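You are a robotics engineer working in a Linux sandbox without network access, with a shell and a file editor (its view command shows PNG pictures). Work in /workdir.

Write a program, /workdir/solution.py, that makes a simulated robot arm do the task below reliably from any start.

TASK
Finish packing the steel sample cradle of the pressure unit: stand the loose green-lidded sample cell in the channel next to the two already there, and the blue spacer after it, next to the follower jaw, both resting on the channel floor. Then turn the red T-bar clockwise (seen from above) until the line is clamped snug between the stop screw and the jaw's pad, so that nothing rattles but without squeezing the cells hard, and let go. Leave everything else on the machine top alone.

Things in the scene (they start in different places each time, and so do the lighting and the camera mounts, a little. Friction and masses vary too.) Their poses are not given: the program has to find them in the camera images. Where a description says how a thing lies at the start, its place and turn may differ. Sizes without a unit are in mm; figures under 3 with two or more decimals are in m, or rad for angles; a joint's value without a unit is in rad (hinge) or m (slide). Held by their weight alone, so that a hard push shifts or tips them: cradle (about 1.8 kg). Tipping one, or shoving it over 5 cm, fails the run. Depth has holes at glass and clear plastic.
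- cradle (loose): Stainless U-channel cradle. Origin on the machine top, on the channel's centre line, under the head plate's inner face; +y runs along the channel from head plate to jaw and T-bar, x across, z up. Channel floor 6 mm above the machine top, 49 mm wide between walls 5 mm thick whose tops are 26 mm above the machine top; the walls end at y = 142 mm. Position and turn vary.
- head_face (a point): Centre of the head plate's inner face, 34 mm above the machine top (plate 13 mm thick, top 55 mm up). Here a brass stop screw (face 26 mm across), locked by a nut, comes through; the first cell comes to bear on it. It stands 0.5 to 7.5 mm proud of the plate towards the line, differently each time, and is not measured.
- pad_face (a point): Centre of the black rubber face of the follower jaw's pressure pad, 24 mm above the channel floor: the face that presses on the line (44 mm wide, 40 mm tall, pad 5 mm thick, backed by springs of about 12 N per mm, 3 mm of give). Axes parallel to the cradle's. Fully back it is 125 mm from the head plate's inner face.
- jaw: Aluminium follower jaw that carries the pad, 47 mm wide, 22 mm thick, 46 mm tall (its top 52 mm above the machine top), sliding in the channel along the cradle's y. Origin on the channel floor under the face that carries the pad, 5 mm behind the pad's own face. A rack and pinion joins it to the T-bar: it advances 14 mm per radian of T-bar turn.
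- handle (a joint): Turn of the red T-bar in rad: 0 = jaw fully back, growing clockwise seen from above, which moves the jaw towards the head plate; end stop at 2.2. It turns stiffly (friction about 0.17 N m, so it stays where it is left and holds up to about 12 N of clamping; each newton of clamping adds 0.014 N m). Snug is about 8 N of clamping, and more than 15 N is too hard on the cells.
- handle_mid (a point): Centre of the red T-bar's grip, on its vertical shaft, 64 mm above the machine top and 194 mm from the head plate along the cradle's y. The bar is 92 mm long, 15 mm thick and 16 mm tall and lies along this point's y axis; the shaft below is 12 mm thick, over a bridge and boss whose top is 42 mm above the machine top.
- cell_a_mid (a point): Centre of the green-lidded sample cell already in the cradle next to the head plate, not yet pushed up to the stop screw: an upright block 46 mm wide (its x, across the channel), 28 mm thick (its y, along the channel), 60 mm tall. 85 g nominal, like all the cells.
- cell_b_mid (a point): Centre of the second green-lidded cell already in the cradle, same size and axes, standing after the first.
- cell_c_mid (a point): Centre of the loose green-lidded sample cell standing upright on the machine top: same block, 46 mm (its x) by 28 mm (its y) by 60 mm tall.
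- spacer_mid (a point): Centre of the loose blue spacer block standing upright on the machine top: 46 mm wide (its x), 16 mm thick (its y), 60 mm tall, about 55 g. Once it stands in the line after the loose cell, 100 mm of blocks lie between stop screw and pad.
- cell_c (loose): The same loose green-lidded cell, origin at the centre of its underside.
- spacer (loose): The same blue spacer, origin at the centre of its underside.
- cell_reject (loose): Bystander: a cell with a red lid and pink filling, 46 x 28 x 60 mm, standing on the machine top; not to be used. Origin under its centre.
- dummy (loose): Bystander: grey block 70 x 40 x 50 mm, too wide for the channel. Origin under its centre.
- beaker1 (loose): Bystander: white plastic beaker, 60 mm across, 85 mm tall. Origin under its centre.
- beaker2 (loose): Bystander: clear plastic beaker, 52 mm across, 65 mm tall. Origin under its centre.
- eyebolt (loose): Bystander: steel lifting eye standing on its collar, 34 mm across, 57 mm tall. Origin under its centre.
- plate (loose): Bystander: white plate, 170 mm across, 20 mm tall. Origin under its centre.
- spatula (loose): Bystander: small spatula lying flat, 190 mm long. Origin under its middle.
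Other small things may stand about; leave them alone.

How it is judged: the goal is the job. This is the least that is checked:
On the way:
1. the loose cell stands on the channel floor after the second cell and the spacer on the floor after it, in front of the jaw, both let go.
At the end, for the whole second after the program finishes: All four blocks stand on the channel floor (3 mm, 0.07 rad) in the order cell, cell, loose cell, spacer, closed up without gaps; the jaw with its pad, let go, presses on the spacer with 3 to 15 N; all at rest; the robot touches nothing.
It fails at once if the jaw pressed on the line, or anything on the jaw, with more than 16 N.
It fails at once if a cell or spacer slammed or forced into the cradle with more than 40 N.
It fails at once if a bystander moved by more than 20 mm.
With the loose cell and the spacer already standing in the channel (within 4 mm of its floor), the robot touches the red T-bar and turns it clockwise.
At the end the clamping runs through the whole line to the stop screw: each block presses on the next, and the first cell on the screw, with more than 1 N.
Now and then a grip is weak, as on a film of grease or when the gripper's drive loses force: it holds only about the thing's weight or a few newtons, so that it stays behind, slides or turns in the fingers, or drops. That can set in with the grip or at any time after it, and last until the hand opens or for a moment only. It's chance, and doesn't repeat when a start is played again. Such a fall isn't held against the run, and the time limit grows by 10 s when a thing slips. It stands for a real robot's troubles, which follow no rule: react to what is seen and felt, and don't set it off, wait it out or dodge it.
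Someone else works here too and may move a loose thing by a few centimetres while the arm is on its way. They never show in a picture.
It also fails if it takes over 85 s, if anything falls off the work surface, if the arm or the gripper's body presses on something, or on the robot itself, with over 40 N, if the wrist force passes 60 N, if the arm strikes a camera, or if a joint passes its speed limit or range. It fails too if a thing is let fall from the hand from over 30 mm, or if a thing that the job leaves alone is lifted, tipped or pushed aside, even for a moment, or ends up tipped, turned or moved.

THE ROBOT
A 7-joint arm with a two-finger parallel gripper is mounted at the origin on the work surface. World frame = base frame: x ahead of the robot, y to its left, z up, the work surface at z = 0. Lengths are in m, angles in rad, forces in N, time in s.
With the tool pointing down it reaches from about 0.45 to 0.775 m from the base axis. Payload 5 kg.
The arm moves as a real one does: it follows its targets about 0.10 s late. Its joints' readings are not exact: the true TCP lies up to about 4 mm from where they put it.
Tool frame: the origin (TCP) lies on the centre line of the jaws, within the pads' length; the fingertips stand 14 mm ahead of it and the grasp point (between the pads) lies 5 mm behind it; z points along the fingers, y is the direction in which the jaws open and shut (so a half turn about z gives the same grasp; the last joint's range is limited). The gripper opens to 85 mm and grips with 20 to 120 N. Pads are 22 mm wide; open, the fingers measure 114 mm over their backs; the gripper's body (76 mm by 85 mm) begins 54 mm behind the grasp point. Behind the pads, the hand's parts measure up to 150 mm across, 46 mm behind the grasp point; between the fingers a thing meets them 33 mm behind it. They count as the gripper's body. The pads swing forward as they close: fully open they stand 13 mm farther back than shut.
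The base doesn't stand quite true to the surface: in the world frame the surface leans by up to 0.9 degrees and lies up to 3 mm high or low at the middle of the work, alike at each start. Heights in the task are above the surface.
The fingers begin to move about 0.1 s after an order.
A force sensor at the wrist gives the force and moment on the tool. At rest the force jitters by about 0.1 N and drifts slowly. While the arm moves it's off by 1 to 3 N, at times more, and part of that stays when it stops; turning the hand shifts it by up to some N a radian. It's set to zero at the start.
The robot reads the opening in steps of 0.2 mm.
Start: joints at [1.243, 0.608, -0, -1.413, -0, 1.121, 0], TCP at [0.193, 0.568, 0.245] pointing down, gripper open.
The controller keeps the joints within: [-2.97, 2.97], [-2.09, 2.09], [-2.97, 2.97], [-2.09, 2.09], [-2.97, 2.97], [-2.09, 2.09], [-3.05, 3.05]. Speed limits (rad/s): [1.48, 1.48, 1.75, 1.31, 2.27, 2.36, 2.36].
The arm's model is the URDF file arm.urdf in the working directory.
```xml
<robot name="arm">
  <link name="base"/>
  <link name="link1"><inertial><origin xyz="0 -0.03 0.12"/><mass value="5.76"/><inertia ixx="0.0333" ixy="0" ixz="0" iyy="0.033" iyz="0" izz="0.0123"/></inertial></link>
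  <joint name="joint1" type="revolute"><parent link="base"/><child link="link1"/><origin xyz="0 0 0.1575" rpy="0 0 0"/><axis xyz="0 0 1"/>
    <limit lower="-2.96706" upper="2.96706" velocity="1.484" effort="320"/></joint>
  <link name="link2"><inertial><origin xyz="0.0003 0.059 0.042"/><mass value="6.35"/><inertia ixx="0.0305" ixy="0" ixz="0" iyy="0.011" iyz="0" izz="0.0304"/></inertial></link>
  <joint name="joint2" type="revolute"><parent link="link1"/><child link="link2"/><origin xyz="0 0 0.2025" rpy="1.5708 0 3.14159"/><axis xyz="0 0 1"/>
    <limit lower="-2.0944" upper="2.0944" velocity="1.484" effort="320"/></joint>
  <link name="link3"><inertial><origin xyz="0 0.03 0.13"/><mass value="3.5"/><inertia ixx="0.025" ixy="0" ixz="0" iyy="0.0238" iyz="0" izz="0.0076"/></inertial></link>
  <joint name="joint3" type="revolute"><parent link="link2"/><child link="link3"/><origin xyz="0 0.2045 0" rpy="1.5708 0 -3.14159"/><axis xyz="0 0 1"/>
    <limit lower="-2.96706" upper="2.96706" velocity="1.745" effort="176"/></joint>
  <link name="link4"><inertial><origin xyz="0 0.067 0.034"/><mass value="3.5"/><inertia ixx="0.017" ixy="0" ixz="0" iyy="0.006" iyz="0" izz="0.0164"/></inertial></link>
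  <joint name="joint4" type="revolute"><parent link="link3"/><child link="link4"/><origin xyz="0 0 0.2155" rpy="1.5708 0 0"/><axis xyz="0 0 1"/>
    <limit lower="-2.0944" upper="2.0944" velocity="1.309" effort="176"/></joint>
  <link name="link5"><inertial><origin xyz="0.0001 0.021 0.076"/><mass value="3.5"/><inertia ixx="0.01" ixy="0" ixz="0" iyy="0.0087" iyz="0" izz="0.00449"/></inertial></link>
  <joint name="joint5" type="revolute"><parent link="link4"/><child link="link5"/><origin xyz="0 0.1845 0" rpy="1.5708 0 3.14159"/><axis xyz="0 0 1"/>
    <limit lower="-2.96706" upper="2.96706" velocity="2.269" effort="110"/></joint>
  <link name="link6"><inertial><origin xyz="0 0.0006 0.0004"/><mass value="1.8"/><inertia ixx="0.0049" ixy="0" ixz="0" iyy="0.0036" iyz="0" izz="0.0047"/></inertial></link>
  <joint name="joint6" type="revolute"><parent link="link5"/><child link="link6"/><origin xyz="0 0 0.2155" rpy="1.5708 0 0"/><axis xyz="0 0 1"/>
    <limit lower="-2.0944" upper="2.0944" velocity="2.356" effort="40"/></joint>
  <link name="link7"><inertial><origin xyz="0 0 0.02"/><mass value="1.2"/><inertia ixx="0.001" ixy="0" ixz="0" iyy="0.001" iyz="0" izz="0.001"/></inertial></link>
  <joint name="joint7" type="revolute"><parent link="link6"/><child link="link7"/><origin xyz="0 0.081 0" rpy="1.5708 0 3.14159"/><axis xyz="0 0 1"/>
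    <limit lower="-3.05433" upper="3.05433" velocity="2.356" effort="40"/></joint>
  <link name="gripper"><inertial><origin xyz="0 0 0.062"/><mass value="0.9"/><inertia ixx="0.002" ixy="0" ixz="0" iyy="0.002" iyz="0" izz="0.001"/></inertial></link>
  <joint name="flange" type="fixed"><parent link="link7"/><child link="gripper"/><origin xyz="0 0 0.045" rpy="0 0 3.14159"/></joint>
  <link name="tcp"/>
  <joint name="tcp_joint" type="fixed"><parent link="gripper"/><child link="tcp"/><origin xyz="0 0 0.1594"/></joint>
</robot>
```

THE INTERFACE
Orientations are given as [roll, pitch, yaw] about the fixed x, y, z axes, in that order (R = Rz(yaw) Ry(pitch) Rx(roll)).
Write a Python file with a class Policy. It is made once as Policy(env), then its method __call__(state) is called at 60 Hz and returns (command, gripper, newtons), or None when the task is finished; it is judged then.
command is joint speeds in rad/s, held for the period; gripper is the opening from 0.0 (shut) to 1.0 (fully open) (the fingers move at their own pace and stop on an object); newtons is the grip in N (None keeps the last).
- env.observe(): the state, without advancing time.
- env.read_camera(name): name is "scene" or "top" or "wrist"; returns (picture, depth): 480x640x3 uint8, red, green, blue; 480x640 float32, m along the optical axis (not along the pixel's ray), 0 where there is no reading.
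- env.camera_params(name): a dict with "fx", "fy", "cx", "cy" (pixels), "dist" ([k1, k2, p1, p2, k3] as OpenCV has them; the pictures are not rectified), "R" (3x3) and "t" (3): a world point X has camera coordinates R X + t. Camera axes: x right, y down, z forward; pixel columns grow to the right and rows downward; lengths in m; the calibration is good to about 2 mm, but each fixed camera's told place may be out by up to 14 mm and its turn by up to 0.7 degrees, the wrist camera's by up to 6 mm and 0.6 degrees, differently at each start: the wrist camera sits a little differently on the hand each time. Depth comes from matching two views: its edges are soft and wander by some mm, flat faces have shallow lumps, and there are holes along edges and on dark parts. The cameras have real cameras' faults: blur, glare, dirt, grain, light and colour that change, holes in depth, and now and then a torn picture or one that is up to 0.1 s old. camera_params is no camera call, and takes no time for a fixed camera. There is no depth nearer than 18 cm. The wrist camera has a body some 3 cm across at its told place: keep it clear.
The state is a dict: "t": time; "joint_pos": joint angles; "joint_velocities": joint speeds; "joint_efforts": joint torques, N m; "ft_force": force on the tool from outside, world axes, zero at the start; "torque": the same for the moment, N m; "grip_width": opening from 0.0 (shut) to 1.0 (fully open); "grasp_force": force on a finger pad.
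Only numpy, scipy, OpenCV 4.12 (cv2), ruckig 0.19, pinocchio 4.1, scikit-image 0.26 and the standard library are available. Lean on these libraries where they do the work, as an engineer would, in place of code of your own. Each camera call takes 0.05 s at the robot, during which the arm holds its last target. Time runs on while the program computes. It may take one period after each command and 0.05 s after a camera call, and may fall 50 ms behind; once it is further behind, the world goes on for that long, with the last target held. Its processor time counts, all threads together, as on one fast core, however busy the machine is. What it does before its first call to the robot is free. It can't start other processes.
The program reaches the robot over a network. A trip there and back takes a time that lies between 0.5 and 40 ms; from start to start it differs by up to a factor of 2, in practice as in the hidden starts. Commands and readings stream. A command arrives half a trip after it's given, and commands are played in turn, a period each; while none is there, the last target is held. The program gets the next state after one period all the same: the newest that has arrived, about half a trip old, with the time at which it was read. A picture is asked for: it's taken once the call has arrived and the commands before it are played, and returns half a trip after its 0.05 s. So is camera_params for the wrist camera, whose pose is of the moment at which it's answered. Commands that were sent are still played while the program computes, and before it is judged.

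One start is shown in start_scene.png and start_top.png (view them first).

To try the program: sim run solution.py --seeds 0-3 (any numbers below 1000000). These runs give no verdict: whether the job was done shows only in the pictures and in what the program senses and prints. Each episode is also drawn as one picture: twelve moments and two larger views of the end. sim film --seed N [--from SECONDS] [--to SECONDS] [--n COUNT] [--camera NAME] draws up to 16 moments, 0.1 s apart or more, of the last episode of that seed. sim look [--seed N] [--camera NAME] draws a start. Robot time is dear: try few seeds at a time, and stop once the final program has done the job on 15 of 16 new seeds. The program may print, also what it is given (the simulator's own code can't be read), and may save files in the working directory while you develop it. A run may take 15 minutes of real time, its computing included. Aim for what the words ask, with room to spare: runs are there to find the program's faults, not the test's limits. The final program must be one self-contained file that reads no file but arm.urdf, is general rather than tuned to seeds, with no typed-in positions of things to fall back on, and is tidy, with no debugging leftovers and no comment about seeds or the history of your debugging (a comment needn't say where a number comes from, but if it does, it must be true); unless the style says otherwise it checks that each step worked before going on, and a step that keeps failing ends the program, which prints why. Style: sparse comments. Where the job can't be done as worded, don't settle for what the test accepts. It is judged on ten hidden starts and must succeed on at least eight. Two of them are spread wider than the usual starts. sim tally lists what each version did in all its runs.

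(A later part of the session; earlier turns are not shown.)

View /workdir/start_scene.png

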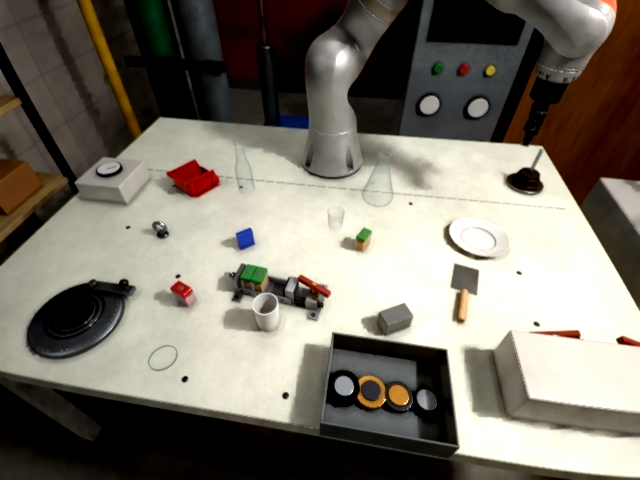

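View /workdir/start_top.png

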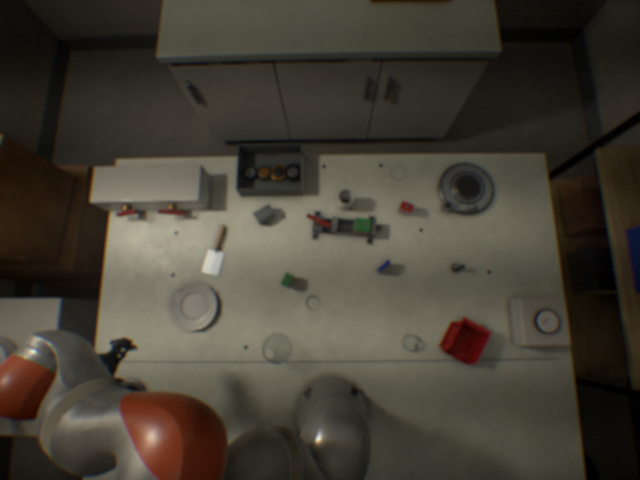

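```bash
cd /workdir; cat > solution.py <<'E'
"""Packs the sample cradle: the loose cell, then the spacer, then clamps the line with the T-bar."""
from collections import deque
from dataclasses import dataclass
from functools import cached_property, lru_cache
from itertools import permutations, product

import cv2
import numpy as np
import pinocchio as pin
from numpy.linalg import inv, norm
from ruckig import InputParameter, Ruckig, Trajectory
from scipy.optimize import least_squares

cv2.setNumThreads(1)

DT = 1 / 60
Q_MAX = np.array([2.97, 2.09, 2.97, 2.09, 2.97, 2.09, 3.05]) - 0.02
V_MAX = 0.8 * np.array([1.48, 1.48, 1.75, 1.31, 2.27, 2.36, 2.36])
A_MAX = np.array([2.5, 2.5, 2.5, 3.0, 5.0, 5.0, 8.0])
STROKE = 0.085
FINGERTIP, PAD_HALF_WIDTH, SENSOR_TO_TCP = 0.014, 0.011, 0.15
TRAVEL_Z = 0.175

WIDTH, HEIGHT, LID_HEIGHT = 0.046, 0.060, 0.011
FLOOR_Z, WALL_Z, JAW_Z, HEAD_Z, BAR_TOP = 0.006, 0.026, 0.052, 0.055, 0.072
LINE_TOP = FLOOR_Z + HEIGHT
DISC_RISE, CAP_RISE = 0.0005, 0.002
BAR_Y, PAD_BACK_Y, LINE_LENGTH = 0.194, 0.125, 0.100
SCREW_MIN, SCREW_MAX = 0.0005, 0.0075
PINION = 0.014
SNUG = 8.0

GREENNESS = np.float32([-0.5, 1.0, -0.5])
BLUENESS = np.float32([-0.5, -0.5, 1.0])
GRID = 0.0005


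class Failure(Exception):
    """The job can't go on."""


class Retry(Exception):
    """A step didn't work and may be tried again."""


# ---- Geometry

def pose(x=0.0, y=0.0, z=0.0, turn=(0.0, 0.0, 0.0)):
    T = np.eye(4)
    T[:3, :3] = pin.exp3(np.array(turn, float))
    T[:3, 3] = x, y, z
    return T


DOWN = pose(turn=(np.pi, 0, 0))


def spin(angle):
    return pose(turn=(0, 0, angle))


def lean(normal):
    """The least turn that takes z to `normal`."""
    axis = np.cross((0, 0, 1), normal)
    return pose(turn=axis * np.arctan2(norm(axis), normal[2]) / max(norm(axis), 1e-9))


def apply(T, points):
    return points @ T[:3, :3].T + T[:3, 3]


def heading(v):
    return np.arctan2(v[1], v[0])


def wrap(angle, period=2 * np.pi):
    return (angle + period / 2) % period - period / 2


def raised(T, z=TRAVEL_Z):
    return pose(z=max(0.0, z - T[2, 3])) @ T


def rectangle(points):
    """Centre, heading of the long side, and (long, short) sides of a patch of points in plan."""
    _, (a, b), degrees = cv2.minAreaRect(np.float32(points[:, :2] * 1000))
    angle = np.radians(degrees + 90 * (b > a))
    R = spin(angle)[:2, :2]
    low, high = np.percentile(points[:, :2] @ R, [2, 98], axis=0)
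    return R @ (low + high) / 2, angle, (high - low) / 0.96


def fit_plane(points, plane, bands):
    """Refines z = a x + b y + c on the points within ever narrower bands; also returns the last band's."""
    A, z = np.c_[points[:, :2], np.ones(len(points))], points[:, 2]
    for band in bands:
        near = np.abs(A @ plane - z) < band
        plane = np.linalg.lstsq(A[near], z[near], rcond=None)[0]
    return pose(z=plane[2]) @ lean((-plane[0], -plane[1], 1)), points[near]


def cradle_frame(table, on_axis, shaft):
    return table @ pose(*shaft[:2]) @ spin(heading(shaft[:2] - on_axis[:2]) - np.pi / 2) @ pose(y=-BAR_Y)


def profile(speed, acceleration):
    """Jerk-limited progress from 0 to 1, one value per period."""
    goal = InputParameter(1)
    goal.current_position, goal.target_position = [0.0], [1.0]
    goal.max_velocity, goal.max_acceleration, goal.max_jerk = [speed], [acceleration], [8 * acceleration]
    path = Trajectory(1)
    Ruckig(1).calculate(goal, path)
    return [path.at_time(min(t, path.duration))[0][0] for t in np.arange(DT, path.duration + DT, DT)]


class Arm:
    def __init__(self):
        self.model = pin.buildModelFromUrdf("arm.urdf")
        self.data = self.model.createData()
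        self.tcp = self.model.getFrameId("tcp")

    def fk(self, q):
        pin.framesForwardKinematics(self.model, self.data, q)
        return self.data.oMf[self.tcp].homogeneous.copy()

    def ik(self, T, q):
        """Joints near q that reach T, the third left as it is; None if there are none."""
        for _ in range(40):
            now = self.fk(q)
            error = np.r_[T[:3, 3] - now[:3, 3], pin.log3(T[:3, :3] @ now[:3, :3].T)]
            if norm(error) < 1e-6:
                return wrap(q) if (np.abs(wrap(q)) < Q_MAX).all() else None
            J = pin.computeFrameJacobian(self.model, self.data, q, self.tcp, pin.LOCAL_WORLD_ALIGNED)
            J[:, 2] = 0
            step = J.T @ np.linalg.solve(J @ J.T + 1e-6 * np.eye(6), error)
            q = q + step * min(1.0, 0.3 / np.abs(step).max())
        return None

    def solve(self, T):
        """Elbow-up joints for T, away from the elbow's and the wrist's singularities."""
        azimuth = heading(T[:, 3])
        q = self.ik(T, np.array([azimuth, 0.7, 0, -1.5, 0, 0.94, wrap(azimuth - heading(T[:, 1]) - np.pi / 2)]))
        return q if q is not None and q[3] < -0.3 and q[5] > 0.25 else None

    def reaches(self, T):
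        low, high = self.solve(T), self.solve(raised(T))
        return low is not None and high is not None and np.abs(low - high).max() < 1 and abs(low[6]) < 2.9


def in_the_way(tool, opening, obstacles, margin):
    """Whether obstacle points lie where the hand is at `tool`, or where it passes on its way in."""
    x, y, z = apply(inv(tool), obstacles).T
    across, along, z = np.abs(x) - margin, np.abs(y) - margin, z - margin
    finger_back = np.interp(z, [-0.05, -0.02], [opening / 2 + 0.036, opening / 2 + 0.015])
    fingers = (z < FINGERTIP) & (across < np.where(z > -0.02, PAD_HALF_WIDTH, 0.02)) & (along < finger_back)
    body = (z < -0.055) & (across < 0.043) & (along < 0.043)
    wrist = (z < -0.11) & (across < 0.09) & (along < 0.07)
    return np.count_nonzero(fingers | body | wrist) > 5


# ---- Things and their marks

def template(inside, xs, ys):
    """A mark's shape on a plane, as its picture and the place of that picture's first pixel."""
    x, y = np.meshgrid(np.arange(xs[0], xs[1] + GRID / 2, GRID), np.arange(ys[0], ys[1] + GRID / 2, GRID))
    return np.float32(np.clip(0.5 + inside(x, y) / (2 * GRID), 0, 1)), np.array([xs[0], ys[0]])


LID_DISC = (-GREENNESS, *template(lambda x, y: 0.007 - np.hypot(x, y), (-0.010, 0.010), (-0.010, 0.010)))
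BAR_CAP = (GREENNESS, *template(lambda x, y: 0.005 - np.hypot(x, y), (-0.014, 0.014), (-0.006, 0.006)))
# The top's near edge runs into the front face, so only its far half is matched.
SPACER_TOP = (BLUENESS, *template(lambda x, y: np.minimum(x + 0.008, WIDTH / 2 - abs(y)),
                                  (-0.013, 0.002), (-0.027, 0.027)))


@dataclass(frozen=True, eq=False)
class Block:
    """Frame at its centre: x along its width, y through its thickness, z to its top."""
    name: str
    colour: str
    thickness: float
    coloured_height: float
    mark: tuple
    mark_rise: float
    grip_depth: float
    grip_offset: float


CELL = Block("cell", "green", 0.028, LID_HEIGHT, LID_DISC, DISC_RISE, 0.012, 0.0)
# The pads are wider than the spacer: they grip it high and overhang only towards the jaw, which is lower.
SPACER = Block("spacer", "blue", 0.016, HEIGHT, SPACER_TOP, 0.0, 0.003, 0.003)


@dataclass
class Cradle:
    frame: np.ndarray
    cells: np.ndarray
    handle: float

    @property
    def pad_y(self):
        return PAD_BACK_Y - PINION * self.handle

    def tool(self, y, z, x=0.0):
        """Jaws across the channel, camera towards the head plate."""
        return self.frame @ pose(x, y, z) @ spin(-np.pi / 2) @ DOWN


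# ---- Vision

@lru_cache
def pixel_rays(fx, fy, cx, cy, *dist):
    pixels = np.mgrid[:640, :480].T.reshape(-1, 1, 2).astype(np.float32)
    K = np.array([[fx, 0, cx], [0, fy, cy], [0, 0, 1]])
    rays = cv2.undistortPoints(pixels, K, np.array(dist)).reshape(480, 640, 2)
    return np.dstack([rays, np.ones((480, 640), np.float32)])


def lens_and_pose(params):
    to_camera = np.eye(4)
    to_camera[:3, :3], to_camera[:3, 3] = params["R"], params["t"]
    return (params["fx"], params["fy"], params["cx"], params["cy"], *params["dist"]), inv(to_camera)


def median3(a, b, c):
    return np.maximum(np.minimum(a, b), np.minimum(np.maximum(a, b), c))


class View:
    """A picture with depth. `table` is the machine top's frame as seen in it; `points` are in that frame."""

    def __init__(self, picture, depth, lens, camera):
        self.lens, self.camera, self.depth = lens, camera, depth
        self.valid = depth > 0
        self.rays = pixel_rays(*lens)
        sparse = apply(camera, self.rays[::8, ::8] * depth[::8, ::8, None])
        on_top = self.valid[::8, ::8] & (np.abs(sparse[..., 2]) < 0.035)
        if on_top.sum() < 100:
            raise Retry("the machine top is not in the picture")
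        level = (0, 0, np.median(sparse[on_top][:, 2]))
        self.table, _ = fit_plane(sparse[on_top], level, (0.015, 0.007, 0.003, 0.002, 0.002))
        white = np.median(picture[::8, ::8][on_top], axis=0) + 1
        self.rgb = cv2.transform(np.float32(picture), np.diag(white.mean() / white))

    @cached_property
    def points(self):
        return cv2.transform(self.rays * self.depth[..., None], (inv(self.table) @ self.camera)[:3])

    def project(self, points):
        fx, fy, cx, cy, k1, k2, p1, p2, k3 = self.lens
        local = apply(inv(self.camera), points)
        x, y = local[..., 0] / local[..., 2], local[..., 1] / local[..., 2]
        r2 = x * x + y * y
        scale = 1 + r2 * (k1 + r2 * (k2 + r2 * k3)) + 2 * (p1 * y + p2 * x)
        return np.float32(fx * (x * scale + p2 * r2) + cx), np.float32(fy * (y * scale + p1 * r2) + cy)

    def mask(self, colour):
        r, g, b = cv2.split(cv2.GaussianBlur(self.rgb, (3, 3), 0.7))
        if colour == "green":
            return g > 1.2 * np.maximum(r, b) + 5
        if colour == "blue":
            return b > 1.22 * np.maximum(r, g) + 6
        if colour == "red":
            return (r > 1.45 * np.maximum(g, b) + 6) & (g - b < 0.3 * (r - b))
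        return (r > 1.25 * b + 6) & (r > 1.05 * g) & (g - b > 0.25 * (r - b))

    def blobs(self, colour, least):
        """Points of each patch of a colour that lies low over the machine top."""
        mask = self.mask(colour)
        joined = cv2.morphologyEx(np.uint8(mask), cv2.MORPH_CLOSE, np.ones((3, 3)))
        _, labels, stats, _ = cv2.connectedComponentsWithStats(joined)
        found = []
        for label in np.flatnonzero(stats[1:, 4] >= least) + 1:
            x, y, w, h, _ = stats[label]
            box = np.s_[y:y + h, x:x + w]
            points = self.points[box][(labels[box] == label) & mask[box] & self.valid[box]]
            points = points[(points[:, 2] > 0.005) & (points[:, 2] < 0.135)]
            if len(points) >= least / 2:
                found.append(points.astype(float))
        return found

    def cast(self, pixels, height):
        """Where the rays of a pixel mask meet a level plane, in the table frame."""
        T = inv(self.table) @ self.camera
        rays = self.rays[pixels] @ T[:3, :3].T
        return T[:3, 3] + rays * ((height - T[2, 3]) / rays[:, 2:])

    def match(self, mark, plane, reach):
        """World places of a mark on the xy plane of the frame `plane`, best first."""
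        mix, shape, corner = mark
        start = corner - reach
        nx, ny = (2 * np.array(reach) / GRID + 1).astype(int) + shape.shape[::-1]
        x, y = np.meshgrid(start[0] + GRID * np.arange(nx), start[1] + GRID * np.arange(ny))
        flat = cv2.remap(self.rgb, *self.project(apply(plane, np.dstack([x, y, 0 * x]))), cv2.INTER_LINEAR)
        score = cv2.matchTemplate(flat @ mix, shape, cv2.TM_CCOEFF_NORMED)
        contrast = cv2.matchTemplate(flat @ mix, shape, cv2.TM_CCOEFF) / (shape.var() * shape.size)
        peaks = (score == cv2.dilate(score, np.ones((21, 21)))) & (score > 0.65) & (contrast > 4)
        found = []
        for i, j in sorted(np.argwhere(peaks[1:-1, 1:-1]) + 1, key=lambda p: -score[tuple(p)]):
            fine = [(a - c) / (2 * (a - 2 * b + c) - 1e-9) for a, b, c in (score[i, j - 1:j + 2], score[i - 1:i + 2, j])]
            found.append(apply(plane, np.r_[GRID * np.add((j, i), fine) - reach, 0]))
        return found

    def obstacles(self, block, T):
        """World points of what stands on the machine top, less the block at T and the soft depth edges."""
        smooth = cv2.morphologyEx(self.depth, cv2.MORPH_GRADIENT, np.ones((3, 3))) < 0.006
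        keep = (smooth & self.valid & (self.points[..., 2] > 0.005))[::2, ::2]
        points = apply(self.table, self.points[::2, ::2][keep])
        size = np.array([WIDTH, block.thickness, HEIGHT])
        return points[(np.abs(apply(inv(T), points)) > size / 2 + 0.004).any(axis=1)]


def spot_cradle(view):
    """Rough cradle frame in a fixed camera: a patch of lids at the right distance from a red bar."""
    def patches(colour):
        return [(rectangle(p), np.percentile(p[:, 2], 75)) for p in view.blobs(colour, 20)]

    def misfit(pair):
        ((lids, _, lid_sides), lid_z), ((bar, _, bar_sides), bar_z) = pair
        return norm([norm(bar - lids) - 0.157, lid_z - LINE_TOP, bar_z - BAR_TOP,
                     *(lid_sides - (0.057, WIDTH)), (bar_sides[0] - 0.092) / 2, bar_sides[1] - 0.015])

    best = min(product(patches("green"), patches("red")), key=misfit, default=None)
    if best is None or misfit(best) > 0.05:
        return None
    return cradle_frame(np.eye(4), best[0][0][0], best[1][0][0])


def measure_bar(view, frame):
    """World place of the T-bar's cap and the bar's heading, near where the cradle's frame puts it."""
    expected = (frame @ pose(y=BAR_Y))[:2, 3]
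    tops = [p[(np.abs(p[:, 2] - BAR_TOP) < 0.004) & (norm(p[:, :2] - expected, axis=1) < 0.1)]
            for p in view.blobs("red", 100)]
    tops = [p for p in tops if len(p) > 50]
    if tops:
        centre, angle, _ = rectangle(np.vstack(tops))
        caps = view.match(BAR_CAP, view.table @ pose(*centre, BAR_TOP + CAP_RISE) @ spin(angle), (0.035, 0.005))
        if caps:
            return caps[0], angle
    raise Retry("the T-bar can't be made out")


def measure_cradle(view, guess):
    cap, bar_heading = measure_bar(view, guess)
    to_table = inv(view.table)
    cap = apply(to_table, cap)
    rough = cradle_frame(view.table, (to_table @ guess)[:3, 3], cap)
    plane = rough @ pose(0, 0.036, LINE_TOP + DISC_RISE)
    for a, b in permutations(view.match(LID_DISC, plane, (0.05, 0.03)), 2):
        frame = cradle_frame(view.table, apply(to_table, (a + b) / 2), cap)
        dx, dy, _ = (b - a) @ frame[:3, :3]
        if abs(dx) < 0.004 and 0.026 < dy < 0.04:
            break
    else:
        raise Retry("the cells in the cradle can't be made out")
    # The cells have play in the channel; the head plate has none, but is seen less sharply.
    head = apply(inv(frame) @ view.table, view.points[view.valid & (np.abs(view.points[..., 2] - HEAD_Z) < 0.002)])
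    head = head[(np.abs(head[:, 0]) < 0.035) & (np.abs(head[:, 1] + 0.0065) < 0.005), 0]
    if len(head) > 200:
        left, right = np.percentile(head, [2, 98])
        if 0.054 < right - left < 0.059:
            frame = cradle_frame(view.table, (to_table @ frame @ pose((left + right) / 4))[:3, 3], cap)
    handle = wrap(heading(frame[:, 1]) - bar_heading - 1.1, np.pi) + 1.1
    return Cradle(frame, apply(inv(frame), np.array([a, b])), handle)


def upper_face(points):
    """Frame and points of the largest upward face in a patch of points."""
    trios = points[np.random.default_rng(0).integers(len(points), size=(150, 3))]
    normals = np.cross(trios[:, 1] - trios[:, 0], trios[:, 2] - trios[:, 0])
    normals /= norm(normals, axis=1, keepdims=True) + 1e-12
    normals[np.abs(normals[:, 2]) < 0.7] = 0, 0, 1
    offsets = (normals * trios[:, 0]).sum(axis=1)
    best = np.argmax((np.abs(points[::4] @ normals.T - offsets) < 0.001).sum(axis=0))
    return fit_plane(points, np.r_[-normals[best, :2], offsets[best]] / normals[best, 2], (0.0015, 0.0015, 0.002))


def measure_block(view, block, points):
    """World pose of a block, standing or fallen, from a patch of its colour; None if the patch isn't one."""
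    plane, face = upper_face(points)
    plane[:3, 3] = face.mean(axis=0)
    sides = rectangle(apply(inv(plane), face))[2]
    size = np.array([WIDTH, block.thickness, block.coloured_height])
    long, short = min(permutations(range(3), 2), key=lambda axes: norm(size[list(axes)] - sides))
    if np.abs(size[[long, short]] - sides).max() > 0.007:
        return None
    up = 3 - long - short
    rests_flat = abs(plane[2, 3] - (WIDTH, block.thickness, HEIGHT)[up]) < 0.002
    if np.arccos(plane[2, 2]) < (0.2 if rests_flat else 0.07):
        plane[:3, :3] = np.eye(3)
    centre, angle, _ = rectangle(apply(inv(plane), face))
    plane = plane @ pose(*centre) @ spin(angle)
    T = plane @ pose(z=-size[up] / 2)
    T[:, [long, short, up]] = plane[:, :3]
    if block is CELL and up != 2:
        filling = apply(inv(T), view.cast(view.mask("orange"), T[2, 3]))
        filling = filling[(np.abs(filling) < (0.025, 0.025, 0.05)).all(axis=1)]
        if len(filling) < 50:
            return None
        T[:3, 2] *= -np.sign(np.median(filling[:, 2]))
    elif T[2, 2] < 0:
        T[:3, 2] *= -1
    T[:3, 0] = np.cross(T[:3, 1], T[:3, 2])
    return view.table @ T @ pose(z=(block.coloured_height - HEIGHT) / 2)


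# ---- Motion

class Robot:
    """Motions are generators that yield one command per period."""

    def __init__(self, env):
        self.env = env
        self.arm = Arm()
        self.state = env.observe()
        self.q = np.array(self.state["joint_pos"])
        self.lens, camera = lens_and_pose(env.camera_params("wrist"))
        self.mount = inv(self.tool) @ camera
        self.opening, self.newtons = STROKE, 40.0
        self.wrenches = deque(maxlen=30)

    def sense(self, state):
        self.state = state
        self.wrenches.append(np.r_[state["ft_force"], state["torque"]])

    def wrench(self, samples):
        return np.mean(list(self.wrenches)[-samples:], axis=0)

    @property
    def tool(self):
        return self.arm.fk(np.array(self.state["joint_pos"]))

    @property
    def target(self):
        return self.arm.fk(self.q)

    @property
    def width(self):
        return self.state["grip_width"] * STROKE

    def command(self, q):
        speeds = (q - self.q) / DT
        speeds /= max(1.0, (np.abs(speeds) / V_MAX).max())
        self.q = self.q + speeds * DT
        return speeds, self.opening / STROKE, self.newtons

    def servo(self, T):
        q = self.arm.ik(T, self.q)
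        if q is None or np.abs(q - self.q).max() > 1:
            raise Retry("a pose on the way is out of reach")
        return self.command(q)

    def wait(self, seconds):
        for _ in range(round(seconds / DT)):
            yield self.command(self.q)

    def line(self, goal, speed=0.3, limit=None, zero=None):
        """Straight move. If the force changes by `limit` it stops there and returns the change of wrench."""
        start = self.target
        shift, turn = goal[:3, 3] - start[:3, 3], pin.log3(start[:3, :3].T @ goal[:3, :3])
        length = max(norm(shift), 0.2 * norm(turn), 1e-4)
        zero = self.wrench(6) if zero is None else zero
        for s in profile(speed / length, min(1.2, 8 * speed) / length):
            yield self.servo(pose(*(s * shift)) @ start @ pose(turn=s * turn))
            felt = self.wrench(2) - zero
            if limit and norm(felt[:3]) > limit:
                here = self.tool
                for _ in range(3):
                    yield self.servo(here)
                return felt
        return None

    def travel(self, goal):
        """Up, over the things on the machine top, and down to `goal`."""
        q = self.arm.solve(raised(goal))
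        if q is None:
            raise Retry(f"{np.round(goal[:3, 3], 3)} is out of reach")
        if self.target[2, 3] < TRAVEL_Z - 0.005:
            yield from self.line(raised(self.target))
        start, span = self.q, np.abs(q - self.q) + 1e-4
        for s in profile((V_MAX / span).min(), (A_MAX / span).min()):
            yield self.command(start + s * (q - start))
        if goal[2, 3] < TRAVEL_Z:
            yield from self.line(goal)

    def fingers(self, opening, newtons=40.0):
        self.opening, self.newtons = opening, newtons
        widths = []
        while len(widths) < 18 or (np.ptp(widths[-8:]) > 0.0003 and len(widths) < 120):
            yield self.command(self.q)
            widths.append(self.width)

    def look(self):
        """Wrist view at rest: the median of three pictures, which removes a torn one."""
        for _ in range(40):
            if np.abs(self.q - self.state["joint_pos"]).max() < 4e-4:
                break
            yield self.command(self.q)
        yield from self.wait(0.1)
        pictures, depths = zip(*(self.env.read_camera("wrist") for _ in range(3)))
        yield self.command(self.q)
        return View(median3(*pictures), median3(*depths), self.lens, self.tool @ self.mount)

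    def fixed_view(self, name):
        return View(*self.env.read_camera(name), *lens_and_pose(self.env.camera_params(name)))


# ---- The job

class Policy(Robot):
    def __init__(self, env):
        super().__init__(env)
        self.cradle = None
        self.line_end = None
        self.last_place = None
        self.free_torques = []
        self.job = self.run()

    def __call__(self, state):
        self.sense(state)
        return next(self.job, None)

    def run(self):
        try:
            yield from self.attempt("finding the cradle", 3, self.find_cradle)
            for block in (CELL, SPACER):
                self.last_place = None
                yield from self.attempt(f"packing the {block.name}", 5, self.pack, block)
            yield from self.attempt("clamping", 4, self.clamp)
            yield from self.attempt("the final check", 2, self.inspect)
        except Failure as why:
            print(f"Stopped: {why}")
        yield from self.wait(0.2)

    def attempt(self, what, tries, step, *args):
        for _ in range(tries):
            try:
                return (yield from step(*args))
            except Retry as why:
                reason = str(why)
                print(f"{self.state['t']:.1f} s, {what}: {reason}")
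        raise Failure(f"{what} failed {tries} times, last because {reason}")

    def find_cradle(self):
        """Measures the cradle before and after a half turn of the hand, which also calibrates the camera's mount."""
        guesses = (spot_cradle(self.fixed_view(name)) for name in ("scene", "top"))
        guess = next((g for g in guesses if g is not None), None)
        if guess is None:
            raise Retry("no fixed camera shows the cradle")
        turns = [guess @ pose(0, 0.11, 0.2) @ spin(angle) @ DOWN for angle in (np.pi / 2, -np.pi / 2)]
        sights = []
        for T in turns:
            yield from self.travel(T)
            view = yield from self.look()
            cradle = measure_cradle(view, guess)
            to_camera = inv(view.camera) @ cradle.frame
            marks = apply(to_camera, np.vstack([cradle.cells.mean(axis=0), (0, BAR_Y, BAR_TOP)]))
            sights.append((view.camera, marks, to_camera[:3, 2]))

        def disagreement(x):
            seen = []
            for camera, marks, normal in sights:
                camera = camera @ pose(*x[:3], turn=x[3:])
                seen.append(np.r_[apply(camera, marks).ravel() / 0.0003, camera[:3, :3] @ normal / 0.001])
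            return np.r_[seen[0] - seen[1], x[:3] / 0.003, x[3:] / 0.005]

        fit = least_squares(disagreement, np.zeros(6), method="lm")
        if norm(fit.x[:3]) > 0.009 or np.abs(fit.fun).max() > 6:
            raise Retry("the two views of the cradle disagree")
        correction = pose(*fit.x[:3], turn=fit.x[3:])
        self.mount = self.mount @ correction
        cradle.frame = view.camera @ correction @ to_camera
        self.cradle = cradle
        self.line_end = cradle.cells[1, 1] + CELL.thickness / 2

    def survey(self):
        yield from self.travel(self.cradle.tool(0.125, 0.19))
        view = yield from self.look()
        self.cradle = measure_cradle(view, self.cradle.frame)
        return view

    def patches(self, view, block, least, margin):
        """Patches of the block's colour, less the two cells that were in the cradle from the start."""
        for points in view.blobs(block.colour, least):
            if block is CELL:
                offset = apply(inv(self.cradle.frame) @ view.table, points) - self.cradle.cells.mean(axis=0)
                half = np.array([WIDTH / 2 + 0.004, (np.ptp(self.cradle.cells[:, 1]) + CELL.thickness) / 2])
                points = points[(np.abs(offset[:, :2]) > half + margin).any(axis=1) | (offset[:, 2] > 0.005 + margin)]
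            if len(points) >= least / 2:
                yield points

    def block_in(self, view, block, near):
        found = [measure_block(view, block, points) for points in self.patches(view, block, 200, 0.0005)]
        return min((T for T in found if T is not None), key=lambda T: norm(T[:2, 3] - near[:2]), default=None)

    def likely_places(self, block):
        if self.last_place is not None:
            yield self.last_place[:2]
        for name in ("scene", "top"):
            found = []
            for points in self.patches(self.fixed_view(name), block, 14, 0.02):
                centre, _, sides = rectangle(points)
                if 0.3 < norm(centre) < 0.88 and sides[0] < 0.1:
                    found.append((abs(sides[0] - WIDTH) + abs(np.percentile(points[:, 2], 90) - HEIGHT), *centre))
            yield from (np.array(centre) for _, *centre in sorted(found)[:2])

    def locate(self, block):
        self.opening = STROKE
        for place in self.likely_places(block):
            x, y, _ = apply(inv(self.cradle.frame), np.r_[place, 0])
            if abs(x) < 0.035 and 0 < y < 0.15:
                view = yield from self.survey()
            else:
                yaw = heading(place) - np.clip(self.q[6], -1, 1)
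                xy = place - 0.04 * spin(yaw)[:2, 0]
                xy *= np.clip(norm(xy), 0.43, 0.77) / norm(xy)
                yield from self.travel(pose(*xy, TRAVEL_Z) @ spin(yaw) @ DOWN)
                view = yield from self.look()
            T = self.block_in(view, block, place)
            if T is not None:
                self.last_place = T[:3, 3]
                return T, view
        raise Retry(f"the {block.name} is nowhere to be seen")

    def seated(self, block, T):
        local = inv(self.cradle.frame) @ T
        x, y, z = local[:3, 3]
        return (abs(x) < 0.004 and self.line_end < y < self.cradle.pad_y and abs(z - FLOOR_Z - HEIGHT / 2) < 0.0025
                and local[2, 2] > np.cos(0.1) and abs(local[0, 0]) > np.cos(0.2))

    def pack(self, block):
        for _ in range(4):
            T, view = yield from self.locate(block)
            if self.seated(block, T):
                self.line_end = (inv(self.cradle.frame) @ T)[1, 3] + block.thickness / 2
                print(f"{self.state['t']:.1f} s: the {block.name} stands in the channel")
                return
            T, square = yield from self.pick(block, T, view)
            held = inv(self.tool) @ T
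            try:
                if square:
                    yield from self.carrying(self.insert(block, held))
                else:
                    yield from self.carrying(self.put_down(self.free_place(held), held))
            except Retry:
                if self.width > 0.01:
                    on_table = square and abs((inv(view.table) @ T)[2, 3] - HEIGHT / 2) < 0.003
                    yield from self.put_down(T if on_table else self.free_place(held), held)
                yield from self.release()
                raise
            yield from self.release()
        raise Retry(f"the {block.name} still doesn't stand in the channel")

    def grasps(self, block, T, table):
        """Tool pose, width gripped, and whether the block can go straight into the channel from that grip."""
        upright = T[:3, 2] @ table[:3, 2] > np.cos(0.03)
        for pitch, across in product((0, 0.8, -0.8, 1.0, -1.0, 1.2, -1.2), (True, False)):
            options = []
            for side in (0, np.pi):
                R = spin(side + across * np.pi / 2) @ DOWN @ pose(turn=(0, pitch, 0))
                square = upright and across and pitch == 0
                depth, offset = (block.grip_depth, block.grip_offset) if pitch == 0 else (0.02, 0.0)
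                tool = T @ pose(z=HEIGHT / 2 - depth) @ R @ pose(x=-offset * square)
                tips = apply(inv(table) @ tool, np.array([(x, 0, FINGERTIP) for x in (-PAD_HALF_WIDTH, PAD_HALF_WIDTH)]))
                tool = pose(z=max(0.0, 0.003 - tips[:, 2].min())) @ tool
                if tool[2, 2] < -np.cos(0.85) and self.arm.reaches(tool) and self.arm.reaches(tool @ pose(z=-0.07)):
                    options.append((tool, WIDTH if across else block.thickness, square))
            yield from sorted(options, key=lambda option: abs(self.arm.solve(option[0])[6] - self.q[6]))

    def choose_grasp(self, block, T, views):
        obstacles = np.vstack([view.obstacles(block, T) for view in views])
        for tool, width, square in self.grasps(block, T, views[-1].table):
            for spare, margin in ((0.02, 0.005), (0.01, 0.003), (0.007, 0.001)):
                if not in_the_way(tool, width + spare, obstacles, margin):
                    return tool, width, width + spare, square
        raise Retry(f"there is no room to grip the {block.name}")

    def pick(self, block, T, view):
        tool, width, opening, square = self.choose_grasp(block, T, [view])
        yield from self.travel(tool @ pose(z=-0.07))
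        if square:
            closer = yield from self.look()
            before, T = T, self.block_in(closer, block, T[:3, 3])
            if T is None or norm(T[:3, 3] - before[:3, 3]) > 0.006 or abs(T[:3, 0] @ before[:3, 0]) < np.cos(0.12):
                raise Retry(f"the {block.name} has been moved")
            tool, width, opening, square = self.choose_grasp(block, T, [view, closer])
        self.opening = opening
        above = tool @ pose(z=-0.07)
        if above[:3, 0] @ self.target[:3, 0] < 0.98:
            yield from self.travel(above)
        yield from self.line(above)
        yield from self.fingers(opening)
        if (yield from self.line(tool, 0.08, limit=6)) is not None and norm(self.tool[:3, 3] - tool[:3, 3]) > 0.004:
            yield from self.line(above)
            raise Retry(f"the fingers met something on their way to the {block.name}")
        yield from self.fingers(0.0)
        if abs(self.width - width) > 0.003 or self.state["grasp_force"] < self.newtons / 3:
            yield from self.fingers(opening)
            yield from self.line(above)
            raise Retry(f"the grip on the {block.name} is poor")
        return T, square

    def carrying(self, motion):
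        """Runs a motion and keeps track of where the block last was in the hand."""
        for command in motion:
            if self.width > 0.01:
                self.last_place = self.tool[:3, 3]
            yield command

    def release(self):
        yield from self.fingers(min(STROKE, self.width + 0.012))
        if self.target[2, 3] < TRAVEL_Z - 0.05:
            straight = self.target[2, 2] < -0.99
            yield from self.line(self.target @ pose(z=self.target[2, 3] - TRAVEL_Z if straight else -0.05))

    def mark_in_hand(self, view, block, held, tolerance):
        """Where the block's top shows in the tool frame; it must be where `held` puts it."""
        expected = (held @ pose(z=HEIGHT / 2 + block.mark_rise))[:3, 3]
        tool = view.camera @ inv(self.mount)
        if self.width < WIDTH - 0.005:
            raise Retry(f"the {block.name} fell from the hand")
        found = view.match(block.mark, tool @ pose(*expected), (0.008, 0.005))
        if not found or norm(apply(inv(tool), found[0]) - expected) > tolerance:
            raise Retry(f"the {block.name} has shifted in the fingers")
        return apply(inv(tool), found[0]) - expected

    def insert(self, block, held):
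        view = yield from self.look()
        seen = pose(*self.mark_in_hand(view, block, held, 0.003)) @ held
        yield from self.line(pose(z=0.012) @ self.target)
        self.mark_in_hand((yield from self.look()), block, seen, 0.0015)

        cradle, drop = self.cradle, held[2, 3] + HEIGHT / 2
        room = cradle.pad_y - self.line_end - block.thickness
        if room < 0.001:
            raise Failure(f"there is no room for the {block.name} in the channel")
        y = self.line_end + min(room / 2, 0.003) + block.thickness / 2
        yield from self.travel(cradle.tool(y + seen[0, 3], LINE_TOP + 0.014 + drop))
        view = yield from self.look()
        self.mark_in_hand(view, block, seen, 0.0015)
        self.register(view)

        x, y = 0.0, y + seen[0, 3]
        zero = self.wrench(6)
        for _ in range(5):
            felt = yield from self.lower(x, y, drop, zero)
            if felt is None:
                break
            bottom = (inv(cradle.frame) @ self.tool)[2, 3] - drop
            print(f"{self.state['t']:.1f} s: the {block.name} caught {1000 * (bottom - FLOOR_Z):.0f} mm above the floor")
            if bottom > (WALL_Z + JAW_Z) / 2:
                y += 0.0012 if bottom > (JAW_Z + LINE_TOP) / 2 else -0.0012
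            else:
                moment = felt[3:] - np.cross((SENSOR_TO_TCP + drop) * self.tool[:3, 2], felt[:3])
                x += 0.0012 * np.sign(moment @ cradle.frame[:3, 1])
            yield from self.line(pose(z=0.004) @ self.target, 0.05)
            yield from self.line(cradle.tool(y, bottom + 0.004 + drop, x), 0.05)
            self.mark_in_hand((yield from self.look()), block, seen, 0.002)
        else:
            raise Retry(f"the {block.name} doesn't go into the channel")
        if block is CELL:
            # Close the cells up as far as the longest stop screw allows, to make room for the spacer.
            y = min(y, SCREW_MAX + 2.5 * CELL.thickness + 0.0007 + seen[0, 3])
            yield from self.line(cradle.tool(y, FLOOR_Z + 0.003 + drop, x), 0.012, 4, zero)
        yield from self.line(self.target @ pose(z=0.005), 0.006, 2.5)

    def register(self, view):
        """Corrects the cradle's place from the lids beside the held block."""
        cradle = self.cradle
        middle = apply(cradle.frame, cradle.cells.mean(axis=0))
        frame = pose(z=LINE_TOP + DISC_RISE - apply(inv(view.table), middle)[2]) @ cradle.frame
        shifts = [found - apply(frame, cell) for cell in cradle.cells
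                  for found in view.match(LID_DISC, frame @ pose(*cell), (0.004, 0.004))[:1]]
        if len(shifts) < 2:
            raise Retry("the cradle has been moved")
        cradle.frame = pose(*np.mean(shifts, axis=0)) @ frame

    def lower(self, x, y, drop, zero):
        """Lowers the block's underside to just above the floor, creeping past the tops of the walls."""
        for bottom, speed in ((LINE_TOP - 0.004, 0.03), (WALL_Z + 0.003, 0.04), (WALL_Z - 0.003, 0.01),
                              (FLOOR_Z + 0.003, 0.03)):
            goal = self.cradle.tool(y, bottom + drop, x)
            if goal[2, 3] < self.target[2, 3]:
                felt = yield from self.line(goal, speed, 4, zero)
                if felt is not None:
                    return felt
        return None

    def free_place(self, held):
        """A nearby upright pose for the held block on bare machine top, with room for the hand."""
        cell = 0.005
        x, y = np.meshgrid(np.arange(0.1, 0.95, cell), np.arange(-0.7, 0.7, cell))
        ground = np.dstack([x, y, 0 * x])
        bare = np.zeros(x.shape, np.uint8)
        for name in ("scene", "top"):
            view = self.fixed_view(name)
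            flat = np.uint8(view.valid & (np.abs(view.points[..., 2]) < 0.005))
            bare |= cv2.remap(flat, *view.project(apply(view.table, ground)), cv2.INTER_NEAREST)
        taken = (bare == 0) & (cv2.boxFilter(1 - bare, -1, (3, 3), normalize=False) > 2)
        room = cell * cv2.distanceTransform(np.uint8(~taken), cv2.DIST_L2, 5)
        spots = ground[::4, ::4][((room > 0.085) & (np.abs(np.hypot(x, y) - 0.6) < 0.11))[::4, ::4]]
        obstacles = np.vstack([ground[taken] + (0, 0, z) for z in (0.04, 0.085)])
        level = self.cradle.frame
        for spot in spots[np.argsort(norm(spots - self.tool[:3, 3], axis=1))][:60:3]:
            at = level @ pose(*apply(inv(level), spot)[:2], HEIGHT / 2)
            near = obstacles[norm(obstacles - spot, axis=1) < 0.3]
            options = []
            for angle in np.arange(12) * np.pi / 6:
                tool = at @ spin(angle) @ inv(held)
                if (self.arm.reaches(tool) and self.arm.reaches(tool @ pose(z=-0.05))
                        and not in_the_way(tool, STROKE, near, 0.015)):
                    options.append(((np.abs(self.arm.solve(tool) - self.q) / V_MAX).max(), angle))
            if options:
                return at @ spin(min(options)[1])
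        raise Failure("there is no free place to put the block down")

    def put_down(self, T, held):
        tool = T @ inv(held)
        if norm(tool[:3, 3] - self.target[:3, 3]) > 0.02:
            yield from self.travel(pose(z=0.025) @ tool)
            yield from self.wait(0.25)
        zero = self.wrench(6)
        if (yield from self.line(pose(z=0.003) @ tool, 0.025, 4, zero)) is None:
            yield from self.line(pose(z=-0.003) @ tool, 0.01, 3, zero)
        if self.width > 0.01:
            self.last_place = T[:3, 3]

    def clamp(self):
        cradle = self.cradle
        first, last = ((PAD_BACK_Y - LINE_LENGTH - screw) / PINION for screw in (SCREW_MAX, SCREW_MIN))

        def grip(shaft, angle):
            options = [pose(*shaft) @ lean(cradle.frame[:3, 2]) @ spin(angle + side) @ DOWN for side in (0, np.pi)]
            options = [T for T in options if self.arm.reaches(T)]
            if not options:
                raise Failure("the T-bar is out of reach")
            return min(options, key=lambda T: abs(self.arm.solve(T)[6] + (last - cradle.handle) / 2))

        cap = apply(cradle.frame, np.array([0, BAR_Y, BAR_TOP + CAP_RISE]))
        self.opening = STROKE
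        yield from self.travel(grip(cap, heading(cradle.frame[:, 1]) - cradle.handle) @ pose(z=-0.07))
        cap, angle = measure_bar((yield from self.look()), cradle.frame)
        cradle.handle = wrap(heading(cradle.frame[:, 1]) - angle - 1.1, np.pi) + 1.1
        tool = grip(cap, angle) @ pose(z=0.006)
        self.opening = 0.035
        yield from self.line(tool @ pose(z=-0.035))
        yield from self.fingers(self.opening)
        try:
            if (yield from self.line(tool, 0.06, limit=6)) is not None:
                raise Retry("the fingers met something on their way to the T-bar")
            yield from self.wait(0.5)
            zero = self.wrench(20)
            yield from self.fingers(0.0, 70.0)
            if abs(self.width - 0.015) > 0.003:
                raise Retry("the fingers missed the T-bar")
            newtons = yield from self.tighten(zero, first, last)
            print(f"{self.state['t']:.1f} s: clamped with about {newtons:.1f} N at {cradle.handle:.2f} rad")
        except (Retry, Failure):
            yield from self.release()
            raise
        yield from self.release()

    def tighten(self, zero, first, last):
        """Turns until the torque exceeds the bar's own friction by the snug force's share.

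        The line can't close before the handle is at `first`, and must have by `last`.
        """
        cradle = self.cradle
        start, begun, width = self.target, cradle.handle, self.width
        axis, give = start[:3, 2], np.zeros(3)
        turned = speed = 0.0

        def torque(samples):
            return -(self.wrench(samples) - zero)[3:] @ axis

        def step(rate):
            # Yield to side loads, so that the hand turns about the shaft and doesn't drag the cradle.
            nonlocal turned, give
            force = (self.wrench(3) - zero)[:3]
            give = give + DT * np.clip(0.0003 * (force - np.clip(force, -1.5, 1.5)), -0.003, 0.003)
            turned += rate * DT
            return self.servo(pose(*give) @ start @ spin(turned))

        trouble = None
        while trouble is None:
            cradle.handle = begun + heading((inv(start) @ self.tool)[:, 0])
            known = len(self.free_torques) >= 15
            friction = np.median(self.free_torques) if known else 0.2
            newtons = (torque(5) - friction) / PINION
            if cradle.handle - begun > 0.08 and len(self.free_torques) < 40 and cradle.handle < first - 0.05:
                self.free_torques.append(torque(1))
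            if self.width > width + 0.001 or self.state["grasp_force"] < self.newtons / 3:
                trouble = Retry("the grip on the T-bar gave way")
            elif cradle.handle > last + 0.2:
                trouble = Failure("the jaw has passed where the line should have stopped it")
            elif newtons > SNUG - 0.5:
                if cradle.handle > first - 0.1:
                    break
                trouble = Retry("the T-bar binds before the line can be closed")
            if newtons > 3.5:
                wanted = 0.05
            else:
                wanted = 0.6 if len(self.free_torques) >= 40 and begun + turned < first - 0.15 else 0.16
            speed = min(wanted, speed + 2 * DT)
            yield step(speed)
        if trouble is None:
            for _ in range(12):
                yield step(0.0)
                newtons = max(newtons, (torque(5) - friction) / PINION)
        # Unwind the fingers before they open.
        for _ in range(30):
            if torque(3) > 0.12:
                yield step(-0.06)
        if trouble is not None:
            raise trouble
        return newtons

    def inspect(self):
        tightened = self.cradle.handle
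        self.opening = STROKE
        view = yield from self.survey()
        if abs(self.cradle.handle - tightened) > 0.1:
            raise Retry("the T-bar is not where it was turned to")
        T = self.block_in(view, SPACER, self.last_place)
        self.line_end = self.cradle.cells[1, 1] + 1.5 * CELL.thickness
        if T is None or not self.seated(SPACER, T):
            raise Retry("the spacer doesn't stand on the channel floor")
        if abs((inv(self.cradle.frame) @ T)[1, 3] - SPACER.thickness / 2 - self.line_end) > 0.002:
            raise Retry("the line is not closed up")
        print(f"{self.state['t']:.1f} s: done")
E
cat > dev/patch.py <<'E'

# ---- dev logging
import pickle as _pk, os as _os
np.set_printoptions(precision=2,suppress=True,linewidth=170)
_P=Policy;_mc=measure_cradle
def measure_cradle(v,g):
    c=_mc(v,g);print('  cradle',c.frame[:3,3]*1e3,'yaw %.4f'%heading(c.frame[:,1]),c.cells[:,:2].ravel()*1e3,'h %.3f'%c.handle);return c
class Policy(_P):
    def __init__(s,env):
        super().__init__(env);s.L=[];s.V=[];s.m0=s.mount.copy();s.id='%06d'%(abs(env.camera_params('scene')['t'][0])*1e6);print('id',s.id)
    def __call__(s,st):
        try:r=super().__call__(st)
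        except Exception:
            s.dump();raise
        s.L.append(np.r_[st['t'],st['ft_force'],st['torque'],s.width,st['grasp_force'],s.tool[:3,3],s.cradle.handle if s.cradle else 0,st['joint_pos'],s.q])
        if r is None or (st['t']>83 and len(s.L)%240==0):s.dump()
        return r
    def dump(s):_pk.dump((np.array(s.L),s.V),open('/workdir/data/run_%s.pkl'%s.id,'wb'))
    def look(s):
        v=yield from super().look();s.V.append((s.state['t'],cv2.convertScaleAbs(v.rgb),(v.depth*2e4).astype('u2'),v.lens,v.camera));return v
    def find_cradle(s):
        yield from super().find_cradle();print('  mount',(s.mount-s.m0)[:3,3]*1e3,np.degrees(pin.log3(s.mount[:3,:3]@s.m0[:3,:3].T)),'t %.1f'%s.state['t'])
    def mark_in_hand(s,v,b,h,t):
        r=super().mark_in_hand(v,b,h,t);print('  %.1f inhand'%s.state['t'],r[:2]*1e3,'w %.1f F %.0f'%(s.width*1e3,s.state['grasp_force']));return r
    def register(s,v):
        f=s.cradle.frame.copy();r=super().register(v);print('  reg',(inv(f)@s.cradle.frame)[:3,3]*1e3);return r
    def seated(s,b,T):
        l=inv(s.cradle.frame)@T;print('  %.1f'%s.state['t'],b.name,l[:3,3]*1e3,'up',l[:3,2],'yaw %.3f'%wrap(heading(l[:,0]),np.pi));return super().seated(b,T)
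E
cat > dev/go.sh <<'E'
#!/bin/bash
cd /workdir; s=$1; shift; cat solution.py dev/patch.py "$@" > dev/try.py; sim run dev/try.py --seeds $s | grep -v 'drawn, picture'
E
chmod +x dev/go.sh; time dev/go.sh 0-1
```

```text
seed 0: ran (50.71 s, 0.06 s of it while the program computed)
  peaks (forces smoothed over 0.04 s; joint_speed as a share of its limit): {'wrist_N': 8.78, 'joint_speed': 0.8}
  printed:
    id 064181
      cradle [ 616.46 -167.79    2.06] yaw 1.2362 [ 0.63 22.26  0.33 51.11] h 0.377
      cradle [ 619.51 -160.72    1.53] yaw 1.2367 [-0.01 22.12 -0.24 51.02] h 0.395
      mount [ 2.94 -2.53  0.  ] [-0.48  0.15  0.02] t 4.8
      6.4 cell [-209.98  451.43   31.49] up [-0. -0.  1.] yaw -0.093
      10.8 inhand [-1.14  0.19] w 45.0 F 43
      11.5 inhand [-0.02 -0.01] w 45.0 F 42
      14.4 inhand [-0.04  0.01] w 45.0 F 42
      reg [ 0.14  0.22 -0.14]
      cradle [ 618.2  -164.28    1.76] yaw 1.2370 [-0.05 22.2  -0.33 50.28] h 0.402
      21.4 cell [ 0.55 77.78 35.7 ] up [ 0. -0.  1.] yaw -0.000
    21.4 s: the cell stands in the channel
      22.8 spacer [  54.54 -156.02   28.61] up [0. 0. 1.] yaw 0.148
      26.6 inhand [-0.04 -0.34] w 44.7 F 41
      27.3 inhand [ 0.   -0.17] w 44.7 F 41
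      29.9 inhand [-0.14  0.15] w 44.7 F 41
      reg [ 0.05  0.12 -0.05]
      cradle [ 618.17 -164.22    1.79] yaw 1.2366 [-0.   22.19 -0.32 50.25] h 0.392
      36.1 spacer [  0.29 102.92  35.73] up [-0.  0.  1.] yaw -0.002
    36.1 s: the spacer stands in the channel
    46.5 s: clamped with about 7.9 N at 1.50 rad
      cradle [ 617.93 -164.74    1.8 ] yaw 1.2378 [ 0.02 19.24 -0.25 47.23] h 1.488
      49.2 spacer [ 0.51 97.01 35.81] up [-0.  0.  1.] yaw -0.003
    49.2 s: done
seed 1: ran (16.22 s, 0.11 s of it while the program computed)
  peaks (forces smoothed over 0.04 s; joint_speed as a share of its limit): {'wrist_N': 3.21, 'joint_speed': 0.8}
  printed:
    id 086793
      cradle [611.42  15.11   2.58] yaw 1.8832 [-0.19 23.39 -0.29 51.77] h 0.474
    4.7 s, finding the cradle: the T-bar can't be made out
      cradle [610.43  15.54   2.59] yaw 1.8813 [ 0.09 23.57 -0.09 51.97] h 0.472
    9.6 s, finding the cradle: the T-bar can't be made out
      cradle [610.58  15.53   2.64] yaw 1.8809 [ 0.11 23.27 -0.11 51.66] h 0.476
    14.7 s, finding the cradle: the T-bar can't be made out
    Stopped: finding the cradle failed 3 times, last because the T-bar can't be made out
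2 run

real	1m31.610s
user	0m0.036s
sys	0m0.024s
```

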